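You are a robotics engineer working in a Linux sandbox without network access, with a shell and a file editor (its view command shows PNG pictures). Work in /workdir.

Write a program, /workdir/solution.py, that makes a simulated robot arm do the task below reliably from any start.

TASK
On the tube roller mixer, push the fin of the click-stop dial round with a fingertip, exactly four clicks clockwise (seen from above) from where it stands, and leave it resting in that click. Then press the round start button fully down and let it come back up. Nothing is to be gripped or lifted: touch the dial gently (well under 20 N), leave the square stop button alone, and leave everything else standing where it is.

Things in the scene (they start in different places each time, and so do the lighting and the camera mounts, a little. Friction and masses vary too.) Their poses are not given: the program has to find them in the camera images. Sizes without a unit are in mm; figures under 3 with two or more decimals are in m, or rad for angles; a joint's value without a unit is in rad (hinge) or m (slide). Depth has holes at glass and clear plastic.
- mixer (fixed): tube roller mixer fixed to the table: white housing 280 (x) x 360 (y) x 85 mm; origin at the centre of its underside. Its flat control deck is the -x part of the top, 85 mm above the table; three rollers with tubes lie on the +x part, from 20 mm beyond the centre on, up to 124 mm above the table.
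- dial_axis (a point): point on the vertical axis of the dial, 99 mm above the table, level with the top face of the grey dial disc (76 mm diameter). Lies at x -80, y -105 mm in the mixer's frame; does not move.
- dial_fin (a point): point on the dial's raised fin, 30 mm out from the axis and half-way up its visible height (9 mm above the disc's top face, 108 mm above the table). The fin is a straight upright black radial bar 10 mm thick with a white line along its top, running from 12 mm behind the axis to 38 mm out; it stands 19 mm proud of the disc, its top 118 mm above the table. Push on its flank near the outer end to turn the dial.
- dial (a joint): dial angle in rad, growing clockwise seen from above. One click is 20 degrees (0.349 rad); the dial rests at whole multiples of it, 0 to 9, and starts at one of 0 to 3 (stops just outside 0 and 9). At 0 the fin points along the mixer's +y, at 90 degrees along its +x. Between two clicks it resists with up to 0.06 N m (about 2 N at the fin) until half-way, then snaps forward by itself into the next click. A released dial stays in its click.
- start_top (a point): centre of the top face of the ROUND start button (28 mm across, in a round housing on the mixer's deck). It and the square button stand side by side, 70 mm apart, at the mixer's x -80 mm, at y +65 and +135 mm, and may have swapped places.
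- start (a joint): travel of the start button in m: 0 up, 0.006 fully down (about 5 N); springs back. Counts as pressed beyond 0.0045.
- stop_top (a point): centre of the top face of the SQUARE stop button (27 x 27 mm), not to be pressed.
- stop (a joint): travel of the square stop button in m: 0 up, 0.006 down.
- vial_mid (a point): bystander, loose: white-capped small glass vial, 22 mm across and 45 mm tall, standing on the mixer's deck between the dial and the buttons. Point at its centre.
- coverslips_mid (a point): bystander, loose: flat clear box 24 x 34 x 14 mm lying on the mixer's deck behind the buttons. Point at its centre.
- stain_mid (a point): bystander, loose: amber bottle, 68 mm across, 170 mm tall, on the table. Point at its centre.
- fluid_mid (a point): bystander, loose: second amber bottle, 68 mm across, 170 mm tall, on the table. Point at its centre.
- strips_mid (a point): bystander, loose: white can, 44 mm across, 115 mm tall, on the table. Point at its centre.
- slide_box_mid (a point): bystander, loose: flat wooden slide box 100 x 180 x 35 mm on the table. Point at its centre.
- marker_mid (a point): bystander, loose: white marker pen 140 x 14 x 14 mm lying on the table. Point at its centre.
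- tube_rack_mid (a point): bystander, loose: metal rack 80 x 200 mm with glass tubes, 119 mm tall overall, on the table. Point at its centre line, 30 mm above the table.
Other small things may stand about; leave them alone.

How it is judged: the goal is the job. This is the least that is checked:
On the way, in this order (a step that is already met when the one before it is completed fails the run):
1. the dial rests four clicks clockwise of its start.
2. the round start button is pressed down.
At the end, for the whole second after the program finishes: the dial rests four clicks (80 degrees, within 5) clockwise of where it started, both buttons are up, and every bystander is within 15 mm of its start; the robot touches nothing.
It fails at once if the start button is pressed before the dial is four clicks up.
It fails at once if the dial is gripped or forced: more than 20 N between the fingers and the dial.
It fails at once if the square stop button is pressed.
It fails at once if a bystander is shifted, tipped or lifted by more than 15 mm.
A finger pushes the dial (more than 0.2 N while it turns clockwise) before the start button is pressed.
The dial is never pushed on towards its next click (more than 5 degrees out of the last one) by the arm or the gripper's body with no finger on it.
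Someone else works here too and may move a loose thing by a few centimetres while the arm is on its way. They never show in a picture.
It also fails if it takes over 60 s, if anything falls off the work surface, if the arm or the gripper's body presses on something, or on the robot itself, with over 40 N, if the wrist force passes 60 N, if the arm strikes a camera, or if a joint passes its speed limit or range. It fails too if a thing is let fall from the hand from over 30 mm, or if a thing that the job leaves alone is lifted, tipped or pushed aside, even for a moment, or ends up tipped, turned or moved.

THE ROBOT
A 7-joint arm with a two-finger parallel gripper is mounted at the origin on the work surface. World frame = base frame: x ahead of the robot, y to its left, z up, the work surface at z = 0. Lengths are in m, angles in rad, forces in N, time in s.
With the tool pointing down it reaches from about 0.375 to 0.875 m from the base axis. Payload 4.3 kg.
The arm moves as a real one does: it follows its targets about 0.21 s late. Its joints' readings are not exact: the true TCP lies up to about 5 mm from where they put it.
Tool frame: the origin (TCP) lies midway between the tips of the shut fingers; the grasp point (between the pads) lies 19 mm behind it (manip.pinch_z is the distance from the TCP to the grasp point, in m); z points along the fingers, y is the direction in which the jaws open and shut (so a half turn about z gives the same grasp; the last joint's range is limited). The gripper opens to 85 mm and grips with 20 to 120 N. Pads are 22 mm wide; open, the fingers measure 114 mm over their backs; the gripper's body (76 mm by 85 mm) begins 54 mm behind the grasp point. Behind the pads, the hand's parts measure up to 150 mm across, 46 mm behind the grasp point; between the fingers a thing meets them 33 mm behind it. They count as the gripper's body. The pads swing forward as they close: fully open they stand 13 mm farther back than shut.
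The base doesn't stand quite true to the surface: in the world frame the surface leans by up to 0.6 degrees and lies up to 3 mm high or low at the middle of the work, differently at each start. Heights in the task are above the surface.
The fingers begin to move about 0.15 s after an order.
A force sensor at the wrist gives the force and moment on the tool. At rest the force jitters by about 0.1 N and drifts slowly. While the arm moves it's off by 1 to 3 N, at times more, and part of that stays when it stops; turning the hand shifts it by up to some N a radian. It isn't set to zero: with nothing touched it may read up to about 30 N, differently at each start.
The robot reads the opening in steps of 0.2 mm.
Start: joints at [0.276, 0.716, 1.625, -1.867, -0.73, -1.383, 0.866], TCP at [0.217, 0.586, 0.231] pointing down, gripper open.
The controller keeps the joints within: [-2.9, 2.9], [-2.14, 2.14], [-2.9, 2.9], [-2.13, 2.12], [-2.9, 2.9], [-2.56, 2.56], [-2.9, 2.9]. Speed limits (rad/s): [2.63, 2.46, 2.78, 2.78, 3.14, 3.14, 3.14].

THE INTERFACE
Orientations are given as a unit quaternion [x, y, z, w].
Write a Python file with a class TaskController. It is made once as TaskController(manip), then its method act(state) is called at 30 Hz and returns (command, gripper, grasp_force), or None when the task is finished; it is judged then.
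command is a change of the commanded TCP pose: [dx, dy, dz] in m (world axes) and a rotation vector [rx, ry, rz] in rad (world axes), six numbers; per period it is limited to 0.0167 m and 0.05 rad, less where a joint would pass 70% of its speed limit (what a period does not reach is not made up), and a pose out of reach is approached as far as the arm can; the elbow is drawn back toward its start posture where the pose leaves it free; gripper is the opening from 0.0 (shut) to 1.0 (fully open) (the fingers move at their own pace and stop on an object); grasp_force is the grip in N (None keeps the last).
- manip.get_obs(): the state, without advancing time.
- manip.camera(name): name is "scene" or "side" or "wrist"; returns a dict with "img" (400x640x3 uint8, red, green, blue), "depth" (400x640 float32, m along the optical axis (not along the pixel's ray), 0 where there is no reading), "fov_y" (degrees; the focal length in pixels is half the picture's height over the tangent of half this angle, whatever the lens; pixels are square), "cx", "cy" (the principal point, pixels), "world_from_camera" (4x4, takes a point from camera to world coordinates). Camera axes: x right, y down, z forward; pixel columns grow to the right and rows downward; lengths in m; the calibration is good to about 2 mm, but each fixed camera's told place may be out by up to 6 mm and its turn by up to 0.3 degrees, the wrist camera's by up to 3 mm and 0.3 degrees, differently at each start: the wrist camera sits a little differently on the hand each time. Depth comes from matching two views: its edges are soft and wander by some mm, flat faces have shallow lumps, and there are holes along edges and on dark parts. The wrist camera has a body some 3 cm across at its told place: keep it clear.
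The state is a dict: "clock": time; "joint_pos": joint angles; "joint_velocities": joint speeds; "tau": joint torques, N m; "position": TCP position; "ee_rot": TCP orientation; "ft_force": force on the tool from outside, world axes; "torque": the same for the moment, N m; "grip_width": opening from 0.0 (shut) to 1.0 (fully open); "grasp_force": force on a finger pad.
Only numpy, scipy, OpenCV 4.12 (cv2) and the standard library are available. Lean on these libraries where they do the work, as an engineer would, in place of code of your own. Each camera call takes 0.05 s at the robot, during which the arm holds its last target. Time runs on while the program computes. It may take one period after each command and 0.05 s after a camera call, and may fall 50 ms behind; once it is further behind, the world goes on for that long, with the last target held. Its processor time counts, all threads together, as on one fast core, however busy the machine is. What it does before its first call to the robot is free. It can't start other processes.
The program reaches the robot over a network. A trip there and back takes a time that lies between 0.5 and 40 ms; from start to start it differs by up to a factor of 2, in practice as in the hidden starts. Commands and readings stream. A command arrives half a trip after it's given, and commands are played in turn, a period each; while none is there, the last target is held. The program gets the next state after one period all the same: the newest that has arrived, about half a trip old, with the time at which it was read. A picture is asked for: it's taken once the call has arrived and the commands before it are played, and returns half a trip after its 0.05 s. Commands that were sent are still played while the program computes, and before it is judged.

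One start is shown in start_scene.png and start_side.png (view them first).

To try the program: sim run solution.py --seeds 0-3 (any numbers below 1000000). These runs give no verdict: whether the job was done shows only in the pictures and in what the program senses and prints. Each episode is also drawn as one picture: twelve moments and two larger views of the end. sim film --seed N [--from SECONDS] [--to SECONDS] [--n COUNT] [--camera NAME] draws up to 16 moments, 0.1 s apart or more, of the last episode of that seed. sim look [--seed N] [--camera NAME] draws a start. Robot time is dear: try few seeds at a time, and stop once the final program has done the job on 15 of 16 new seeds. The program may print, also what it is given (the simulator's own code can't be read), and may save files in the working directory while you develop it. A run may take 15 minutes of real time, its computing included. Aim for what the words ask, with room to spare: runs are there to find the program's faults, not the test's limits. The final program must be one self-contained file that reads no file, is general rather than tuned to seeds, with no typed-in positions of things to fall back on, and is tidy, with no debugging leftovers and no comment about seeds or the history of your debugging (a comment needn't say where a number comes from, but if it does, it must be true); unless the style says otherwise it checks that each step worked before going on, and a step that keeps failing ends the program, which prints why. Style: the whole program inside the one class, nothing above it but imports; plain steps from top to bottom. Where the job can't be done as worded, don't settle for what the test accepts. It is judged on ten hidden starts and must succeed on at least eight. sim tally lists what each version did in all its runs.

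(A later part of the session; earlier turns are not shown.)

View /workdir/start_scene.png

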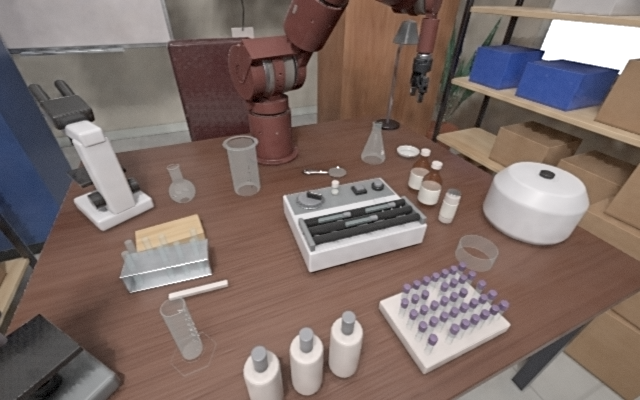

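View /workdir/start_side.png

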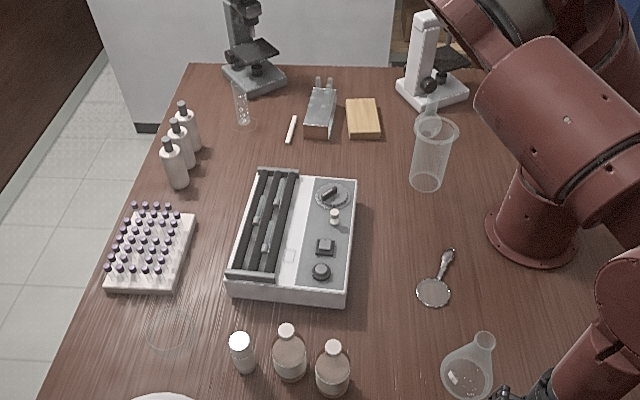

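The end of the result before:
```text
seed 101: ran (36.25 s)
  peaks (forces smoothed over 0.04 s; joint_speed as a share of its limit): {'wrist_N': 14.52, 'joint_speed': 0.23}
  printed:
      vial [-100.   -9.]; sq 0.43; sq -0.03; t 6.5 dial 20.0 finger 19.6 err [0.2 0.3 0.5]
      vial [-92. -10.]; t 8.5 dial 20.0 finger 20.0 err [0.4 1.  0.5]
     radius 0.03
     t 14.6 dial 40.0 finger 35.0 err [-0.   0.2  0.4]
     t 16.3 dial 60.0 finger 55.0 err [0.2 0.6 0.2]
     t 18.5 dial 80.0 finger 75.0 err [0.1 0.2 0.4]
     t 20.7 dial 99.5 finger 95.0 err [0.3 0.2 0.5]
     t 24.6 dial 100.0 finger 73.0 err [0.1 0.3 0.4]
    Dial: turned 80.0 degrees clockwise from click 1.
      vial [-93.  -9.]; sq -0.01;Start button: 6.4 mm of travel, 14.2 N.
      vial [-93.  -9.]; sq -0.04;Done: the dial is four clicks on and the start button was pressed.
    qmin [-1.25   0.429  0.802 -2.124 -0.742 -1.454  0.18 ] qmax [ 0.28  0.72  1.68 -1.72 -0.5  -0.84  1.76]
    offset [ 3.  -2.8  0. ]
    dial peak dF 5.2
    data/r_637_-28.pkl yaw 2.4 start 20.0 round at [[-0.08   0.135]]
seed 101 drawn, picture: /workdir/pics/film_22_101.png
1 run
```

```bash
cd /workdir; md5sum solution.py; sim run solution.py --seeds 200-207 | grep -v "printed:" | sed 's/(forces smoothed.*limit)//'
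```

```text
cafca9d610efb8408110be677f357e8d  solution.py
seed 200: ran (37.33 s)
  peaks : {'wrist_N': 12.41, 'joint_speed': 0.31}
    Dial: turned 79.5 degrees clockwise from click 1.
    Start button: 6.3 mm of travel, 12.2 N.
    Done: the dial is four clicks on and the start button was pressed.
seed 201: ran (35.43 s)
  peaks : {'wrist_N': 13.56, 'joint_speed': 0.25}
    Dial: turned 79.0 degrees clockwise from click 0.
    Start button: 6.2 mm of travel, 13.4 N.
    Done: the dial is four clicks on and the start button was pressed.
seed 202: ran (37.24 s)
  peaks : {'wrist_N': 13.28, 'joint_speed': 0.32}
    Dial: turned 79.5 degrees clockwise from click 2.
    Start button: 6.3 mm of travel, 13.3 N.
    Done: the dial is four clicks on and the start button was pressed.
seed 203: ran (36.05 s)
  peaks : {'wrist_N': 13.26, 'joint_speed': 0.28}
    Dial: turned 80.0 degrees clockwise from click 0.
    Start button: 6.2 mm of travel, 13.1 N.
    Done: the dial is four clicks on and the start button was pressed.
seed 204: ran (37.26 s)
  peaks : {'wrist_N': 13.34, 'joint_speed': 0.32}
    Dial: turned 80.0 degrees clockwise from click 2.
    Start button: 6.2 mm of travel, 13.3 N.
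    Done: the dial is four clicks on and the start button was pressed.
seed 205: ran (37.57 s)
  peaks : {'wrist_N': 13.19, 'joint_speed': 0.22}
    Dial: turned 79.5 degrees clockwise from click 1.
    Start button: 6.3 mm of travel, 13.0 N.
    Done: the dial is four clicks on and the start button was pressed.
seed 206: ran (36.41 s)
  peaks : {'wrist_N': 12.74, 'joint_speed': 0.24}
    Dial: turned 79.0 degrees clockwise from click 2.
    Start button: 6.2 mm of travel, 12.5 N.
    Done: the dial is four clicks on and the start button was pressed.
seed 207: ran (36.28 s)
  peaks : {'wrist_N': 13.62, 'joint_speed': 0.32}
    Dial: turned 80.5 degrees clockwise from click 0.
    Start button: 6.4 mm of travel, 13.2 N.
    Done: the dial is four clicks on and the start button was pressed.
seed 200 drawn, picture: /workdir/pics/film_30_200.png
seed 201 drawn, picture: /workdir/pics/film_30_201.png
seed 202 drawn, picture: /workdir/pics/film_30_202.png
seed 203 drawn, picture: /workdir/pics/film_30_203.png
seed 204 drawn, picture: /workdir/pics/film_30_204.png
seed 205 drawn, picture: /workdir/pics/film_30_205.png
seed 206 drawn, picture: /workdir/pics/film_30_206.png
seed 207 drawn, picture: /workdir/pics/film_30_207.png
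8 run
```

```bash
cd /workdir; sim run solution.py --seeds 208-215 | grep -v "printed:" | sed 's/(forces smoothed.*limit)//'
```

```text
seed 208: ran (38.6 s)
  peaks : {'wrist_N': 13.78, 'joint_speed': 0.22}
    Dial: turned 79.5 degrees clockwise from click 3.
    Start button: 6.4 mm of travel, 13.2 N.
    Done: the dial is four clicks on and the start button was pressed.
seed 209: ran (37.32 s)
  peaks : {'wrist_N': 12.66, 'joint_speed': 0.29}
    Dial: turned 79.5 degrees clockwise from click 2.
    Start button: 6.4 mm of travel, 12.1 N.
    Done: the dial is four clicks on and the start button was pressed.
seed 210: ran (36.68 s)
  peaks : {'wrist_N': 13.58, 'joint_speed': 0.24}
    Dial: turned 79.5 degrees clockwise from click 1.
    Start button: 6.3 mm of travel, 13.6 N.
    Done: the dial is four clicks on and the start button was pressed.
seed 211: ran (36.73 s)
  peaks : {'wrist_N': 14.84, 'joint_speed': 0.28}
    Dial: turned 80.0 degrees clockwise from click 1.
    Start button: 6.2 mm of travel, 13.1 N.
    Done: the dial is four clicks on and the start button was pressed.
seed 212: ran (37.76 s)
  peaks : {'wrist_N': 14.28, 'joint_speed': 0.26}
    Dial: turned 79.5 degrees clockwise from click 1.
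    Start button: 6.4 mm of travel, 13.8 N.
    Done: the dial is four clicks on and the start button was pressed.
seed 213: ran (37.64 s)
  peaks : {'wrist_N': 14.32, 'joint_speed': 0.28}
    Dial: turned 79.5 degrees clockwise from click 3.
    Start button: 6.2 mm of travel, 13.3 N.
    Done: the dial is four clicks on and the start button was pressed.
seed 214: ran (37.2 s)
  peaks : {'wrist_N': 14.61, 'joint_speed': 0.42}
    Dial: turned 79.0 degrees clockwise from click 3.
    Start button: 6.4 mm of travel, 14.1 N.
    Done: the dial is four clicks on and the start button was pressed.
seed 215: ran (35.77 s)
  peaks : {'wrist_N': 14.81, 'joint_speed': 0.25}
    Dial: turned 80.0 degrees clockwise from click 0.
    Start button: 6.4 mm of travel, 13.7 N.
    Done: the dial is four clicks on and the start button was pressed.
seed 208 drawn, picture: /workdir/pics/film_38_208.png
seed 209 drawn, picture: /workdir/pics/film_38_209.png
seed 210 drawn, picture: /workdir/pics/film_38_210.png
seed 211 drawn, picture: /workdir/pics/film_38_211.png
seed 212 drawn, picture: /workdir/pics/film_38_212.png
seed 213 drawn, picture: /workdir/pics/film_38_213.png
seed 214 drawn, picture: /workdir/pics/film_38_214.png
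seed 215 drawn, picture: /workdir/pics/film_38_215.png
8 run
```

```bash
cd /workdir; cat > cmp.py <<'E'
import subprocess,re,glob,cv2,numpy as np
tiles=[]
for s in range(200,216):
    o=subprocess.run(f'sim look --seed {s} --camera side',shell=True,capture_output=True,text=True).stdout
    a=cv2.imread(re.search(r'/\S+png',o).group(0));f=cv2.imread(glob.glob(f'pics/film_*_{s}.png')[0])
    if s==200:print(a.shape,f.shape)
    tiles.append((a,f[675:,600:],f[675:,:600]))
for k in range(2):
    rows=[np.hstack([cv2.resize(a,(480,300)) if a.shape[0]==400 else cv2.resize(a,(480,360))[30:330] for a in t[:2]]) for t in tiles[8*k:8*k+8]]
    cv2.imwrite(f'e{k}.png',np.vstack([np.hstack(rows[i:i+2]) for i in range(0,8,2)]))
cv2.imwrite('e2.png',np.vstack([np.hstack([cv2.resize(t[2],(480,360)) for t in tiles[i:i+4]]) for i in range(0,16,4)]))
E
python3 cmp.py; sim tally; md5sum solution.py
```

View /workdir/e0.png

View /workdir/e1.png

View /workdir/e2.png

```text
(400, 640, 3) (1125, 1200, 3)
version 1, probe0.py: 4 runs, on seeds 0-3; peak wrist force 0 N, highest fall 0 mm, largest shift of a thing to be left alone 0 mm
version 2, probe1.py: 2 runs, on seeds 0-1; peak wrist force 1 N, highest fall 0 mm, largest shift of a thing to be left alone 0 mm
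version 3, dev.py: 2 runs, on seeds 0,5; peak wrist force 24 N, highest fall 0 mm, largest shift of a thing to be left alone 0 mm
version 4, dev.py: 4 runs, on seeds 1-4; peak wrist force 15 N, highest fall 0 mm, largest shift of a thing to be left alone 0 mm
version 5, dev.py: 4 runs, on seeds 3-4,6-7; peak wrist force 17 N, highest fall 0 mm, largest shift of a thing to be left alone 0 mm
version 6, solution.py: 4 runs, on seeds 100-103; peak wrist force 14 N, highest fall 0 mm, largest shift of a thing to be left alone 0 mm
version 7, dev.py: 1 runs, on seeds 101; peak wrist force 4 N, highest fall 0 mm, largest shift of a thing to be left alone 0 mm
version 8, dev.py: 1 runs, on seeds 101; peak wrist force 14 N, highest fall 0 mm, largest shift of a thing to be left alone 0 mm
version 9, solution.py as it stands: 16 runs, on seeds 200-215; peak wrist force 15 N, highest fall 0 mm, largest shift of a thing to be left alone 0 mm
cafca9d610efb8408110be677f357e8d  solution.py
```

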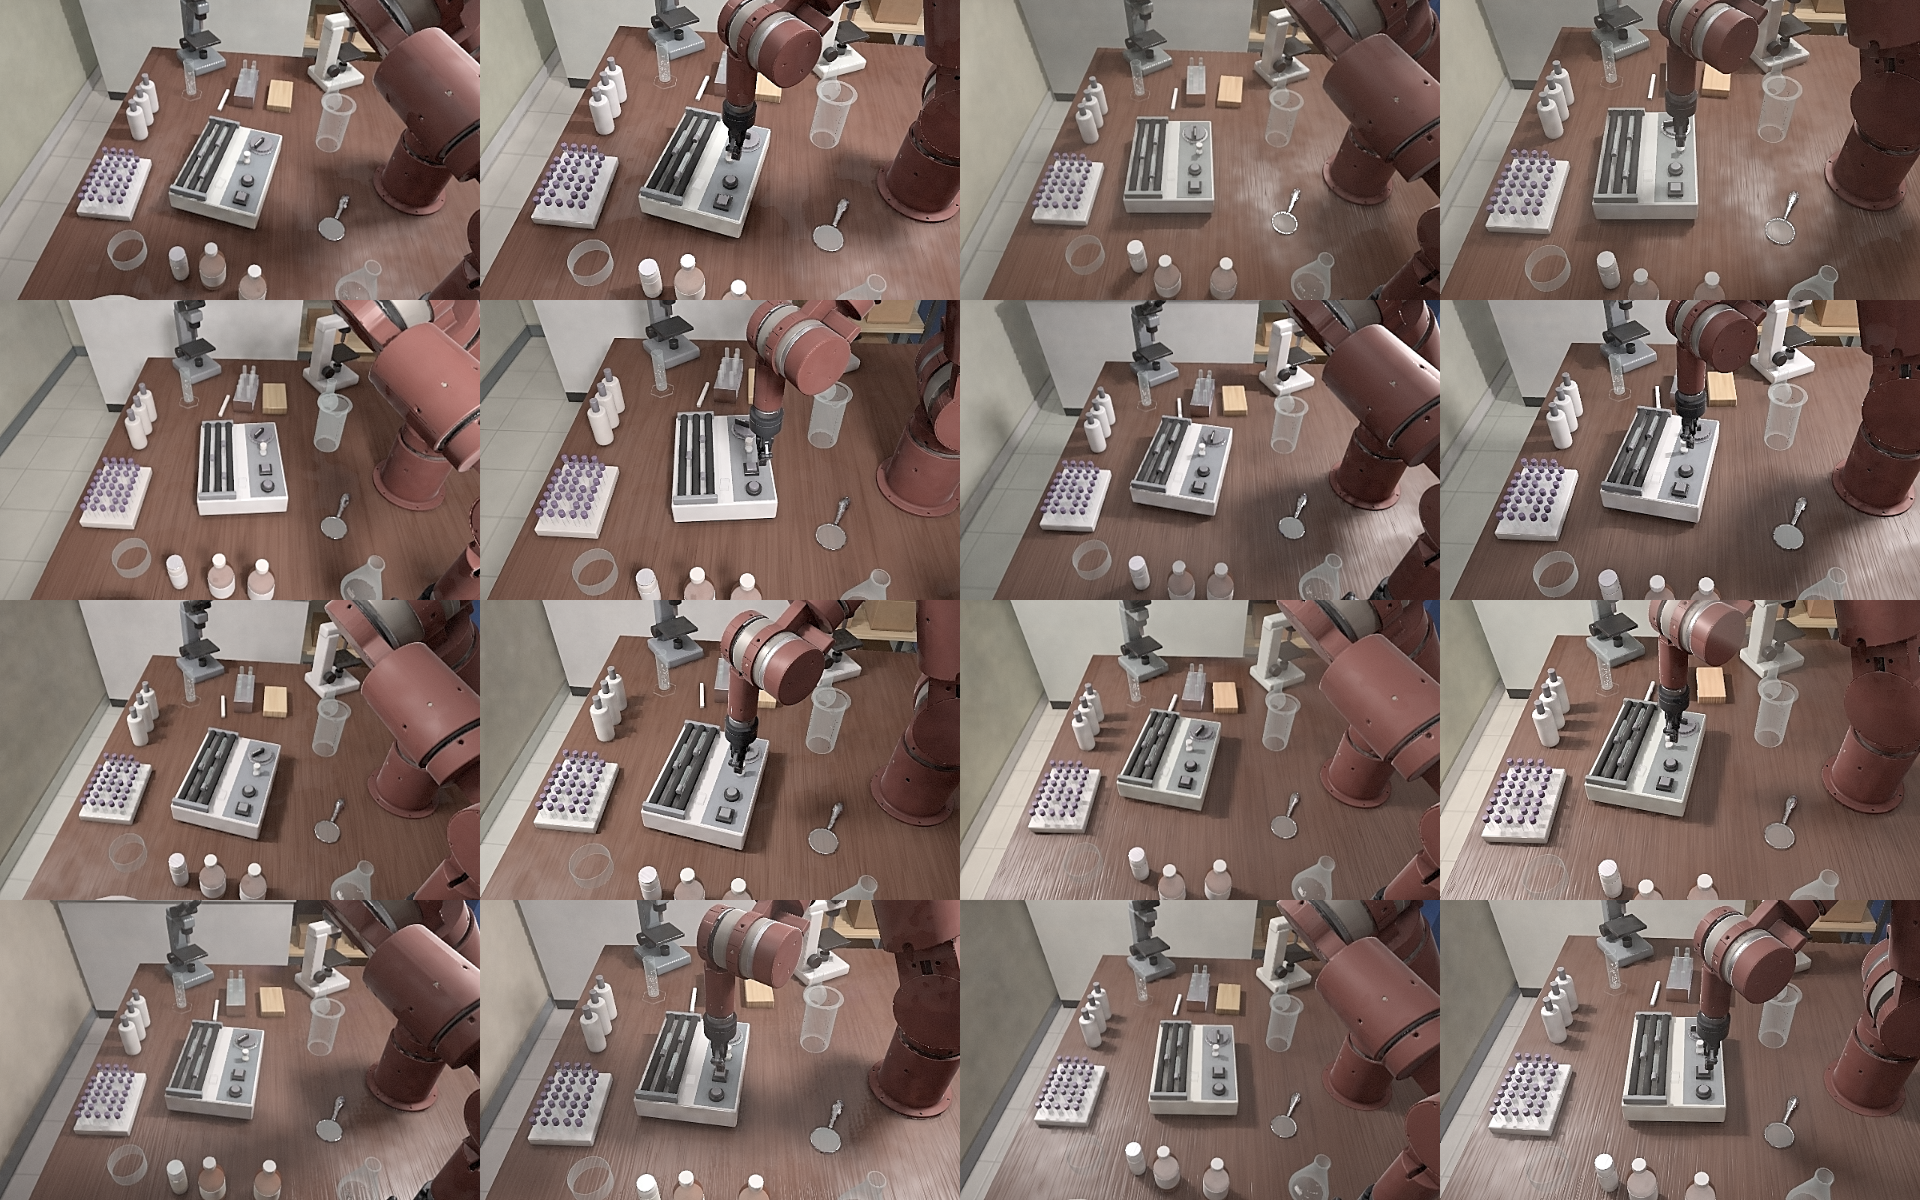

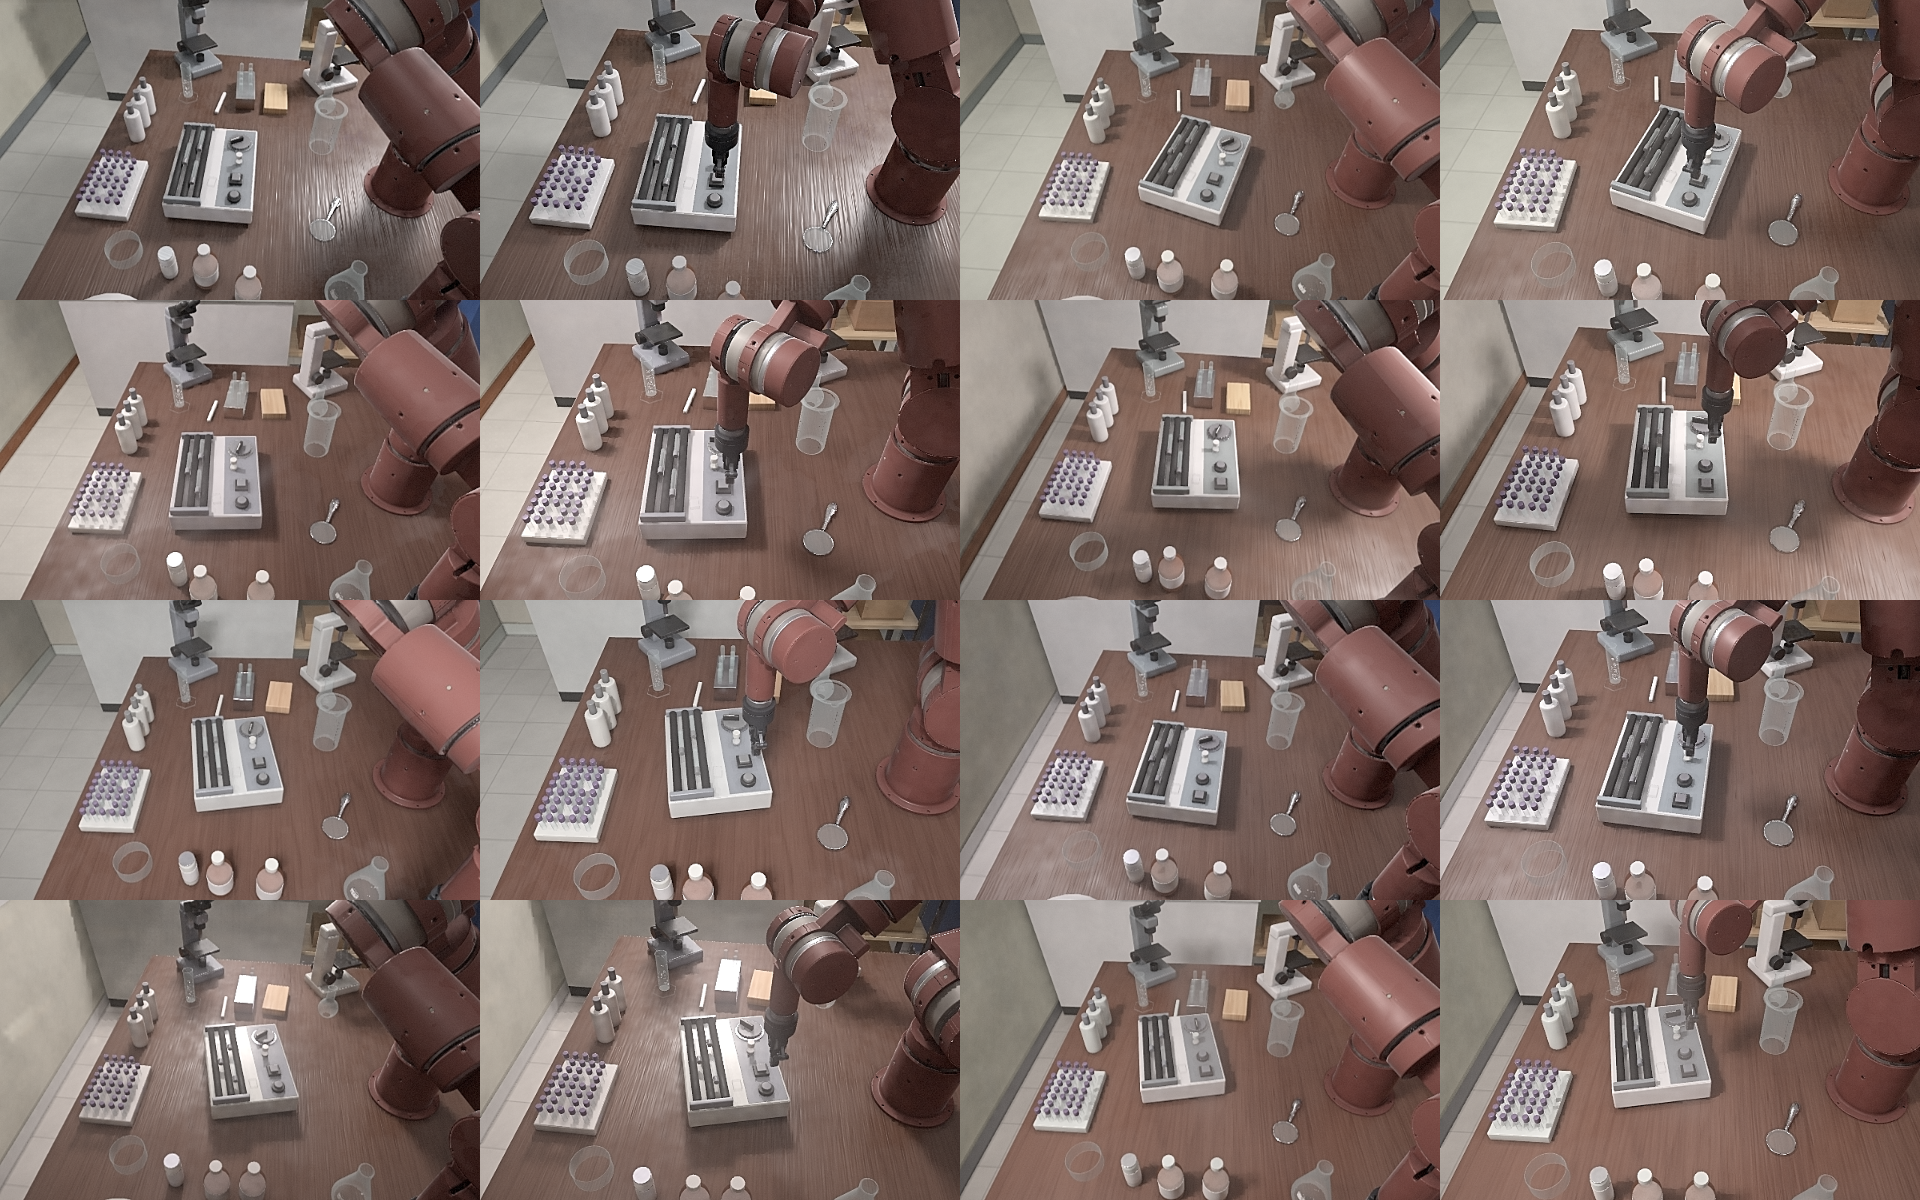

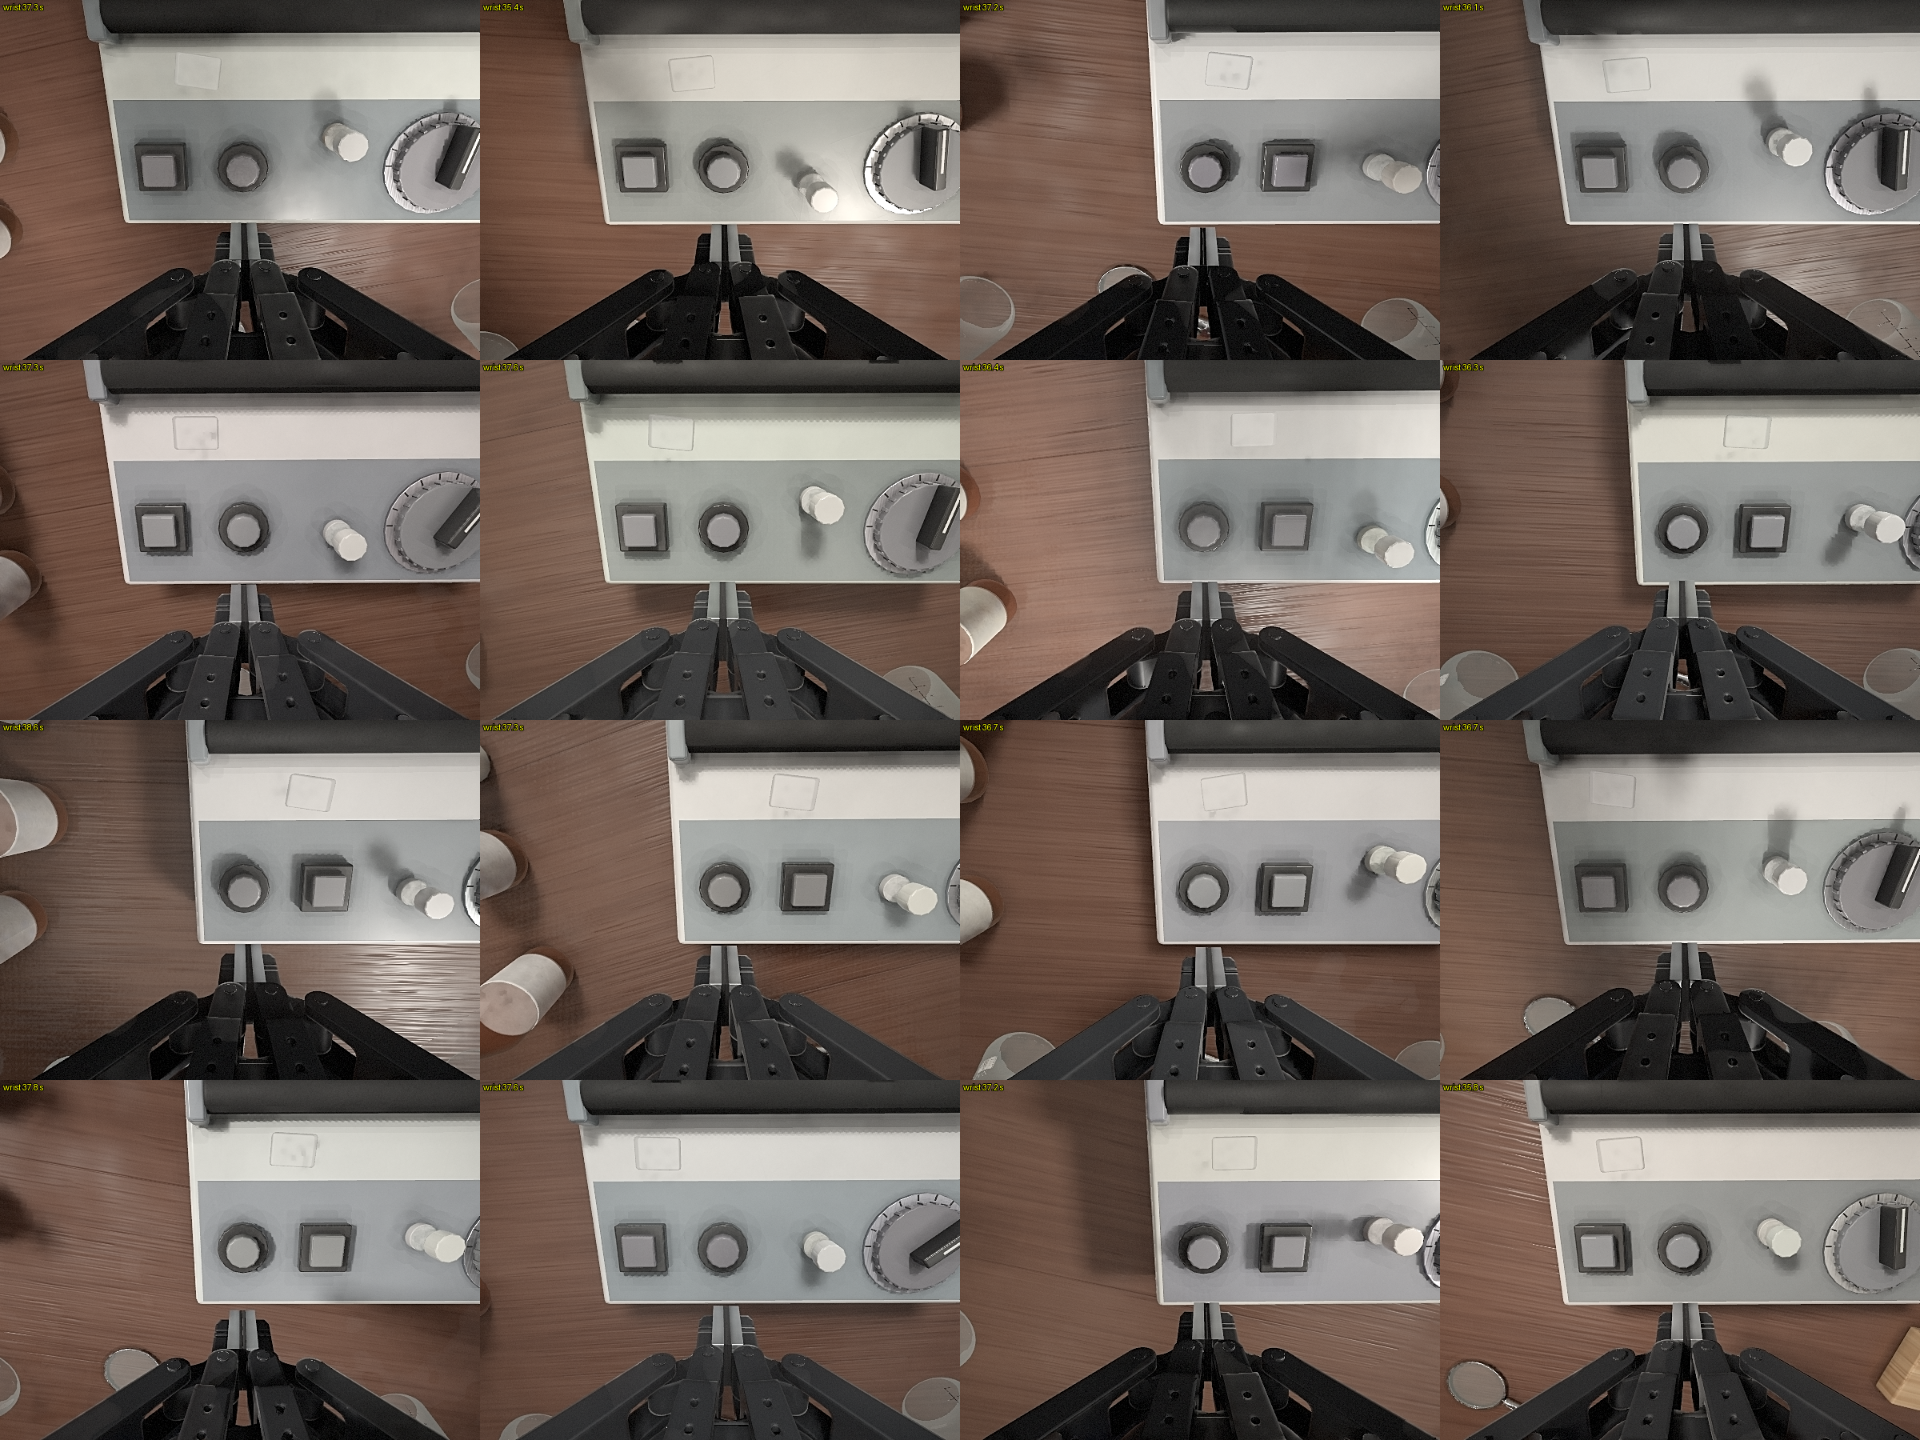

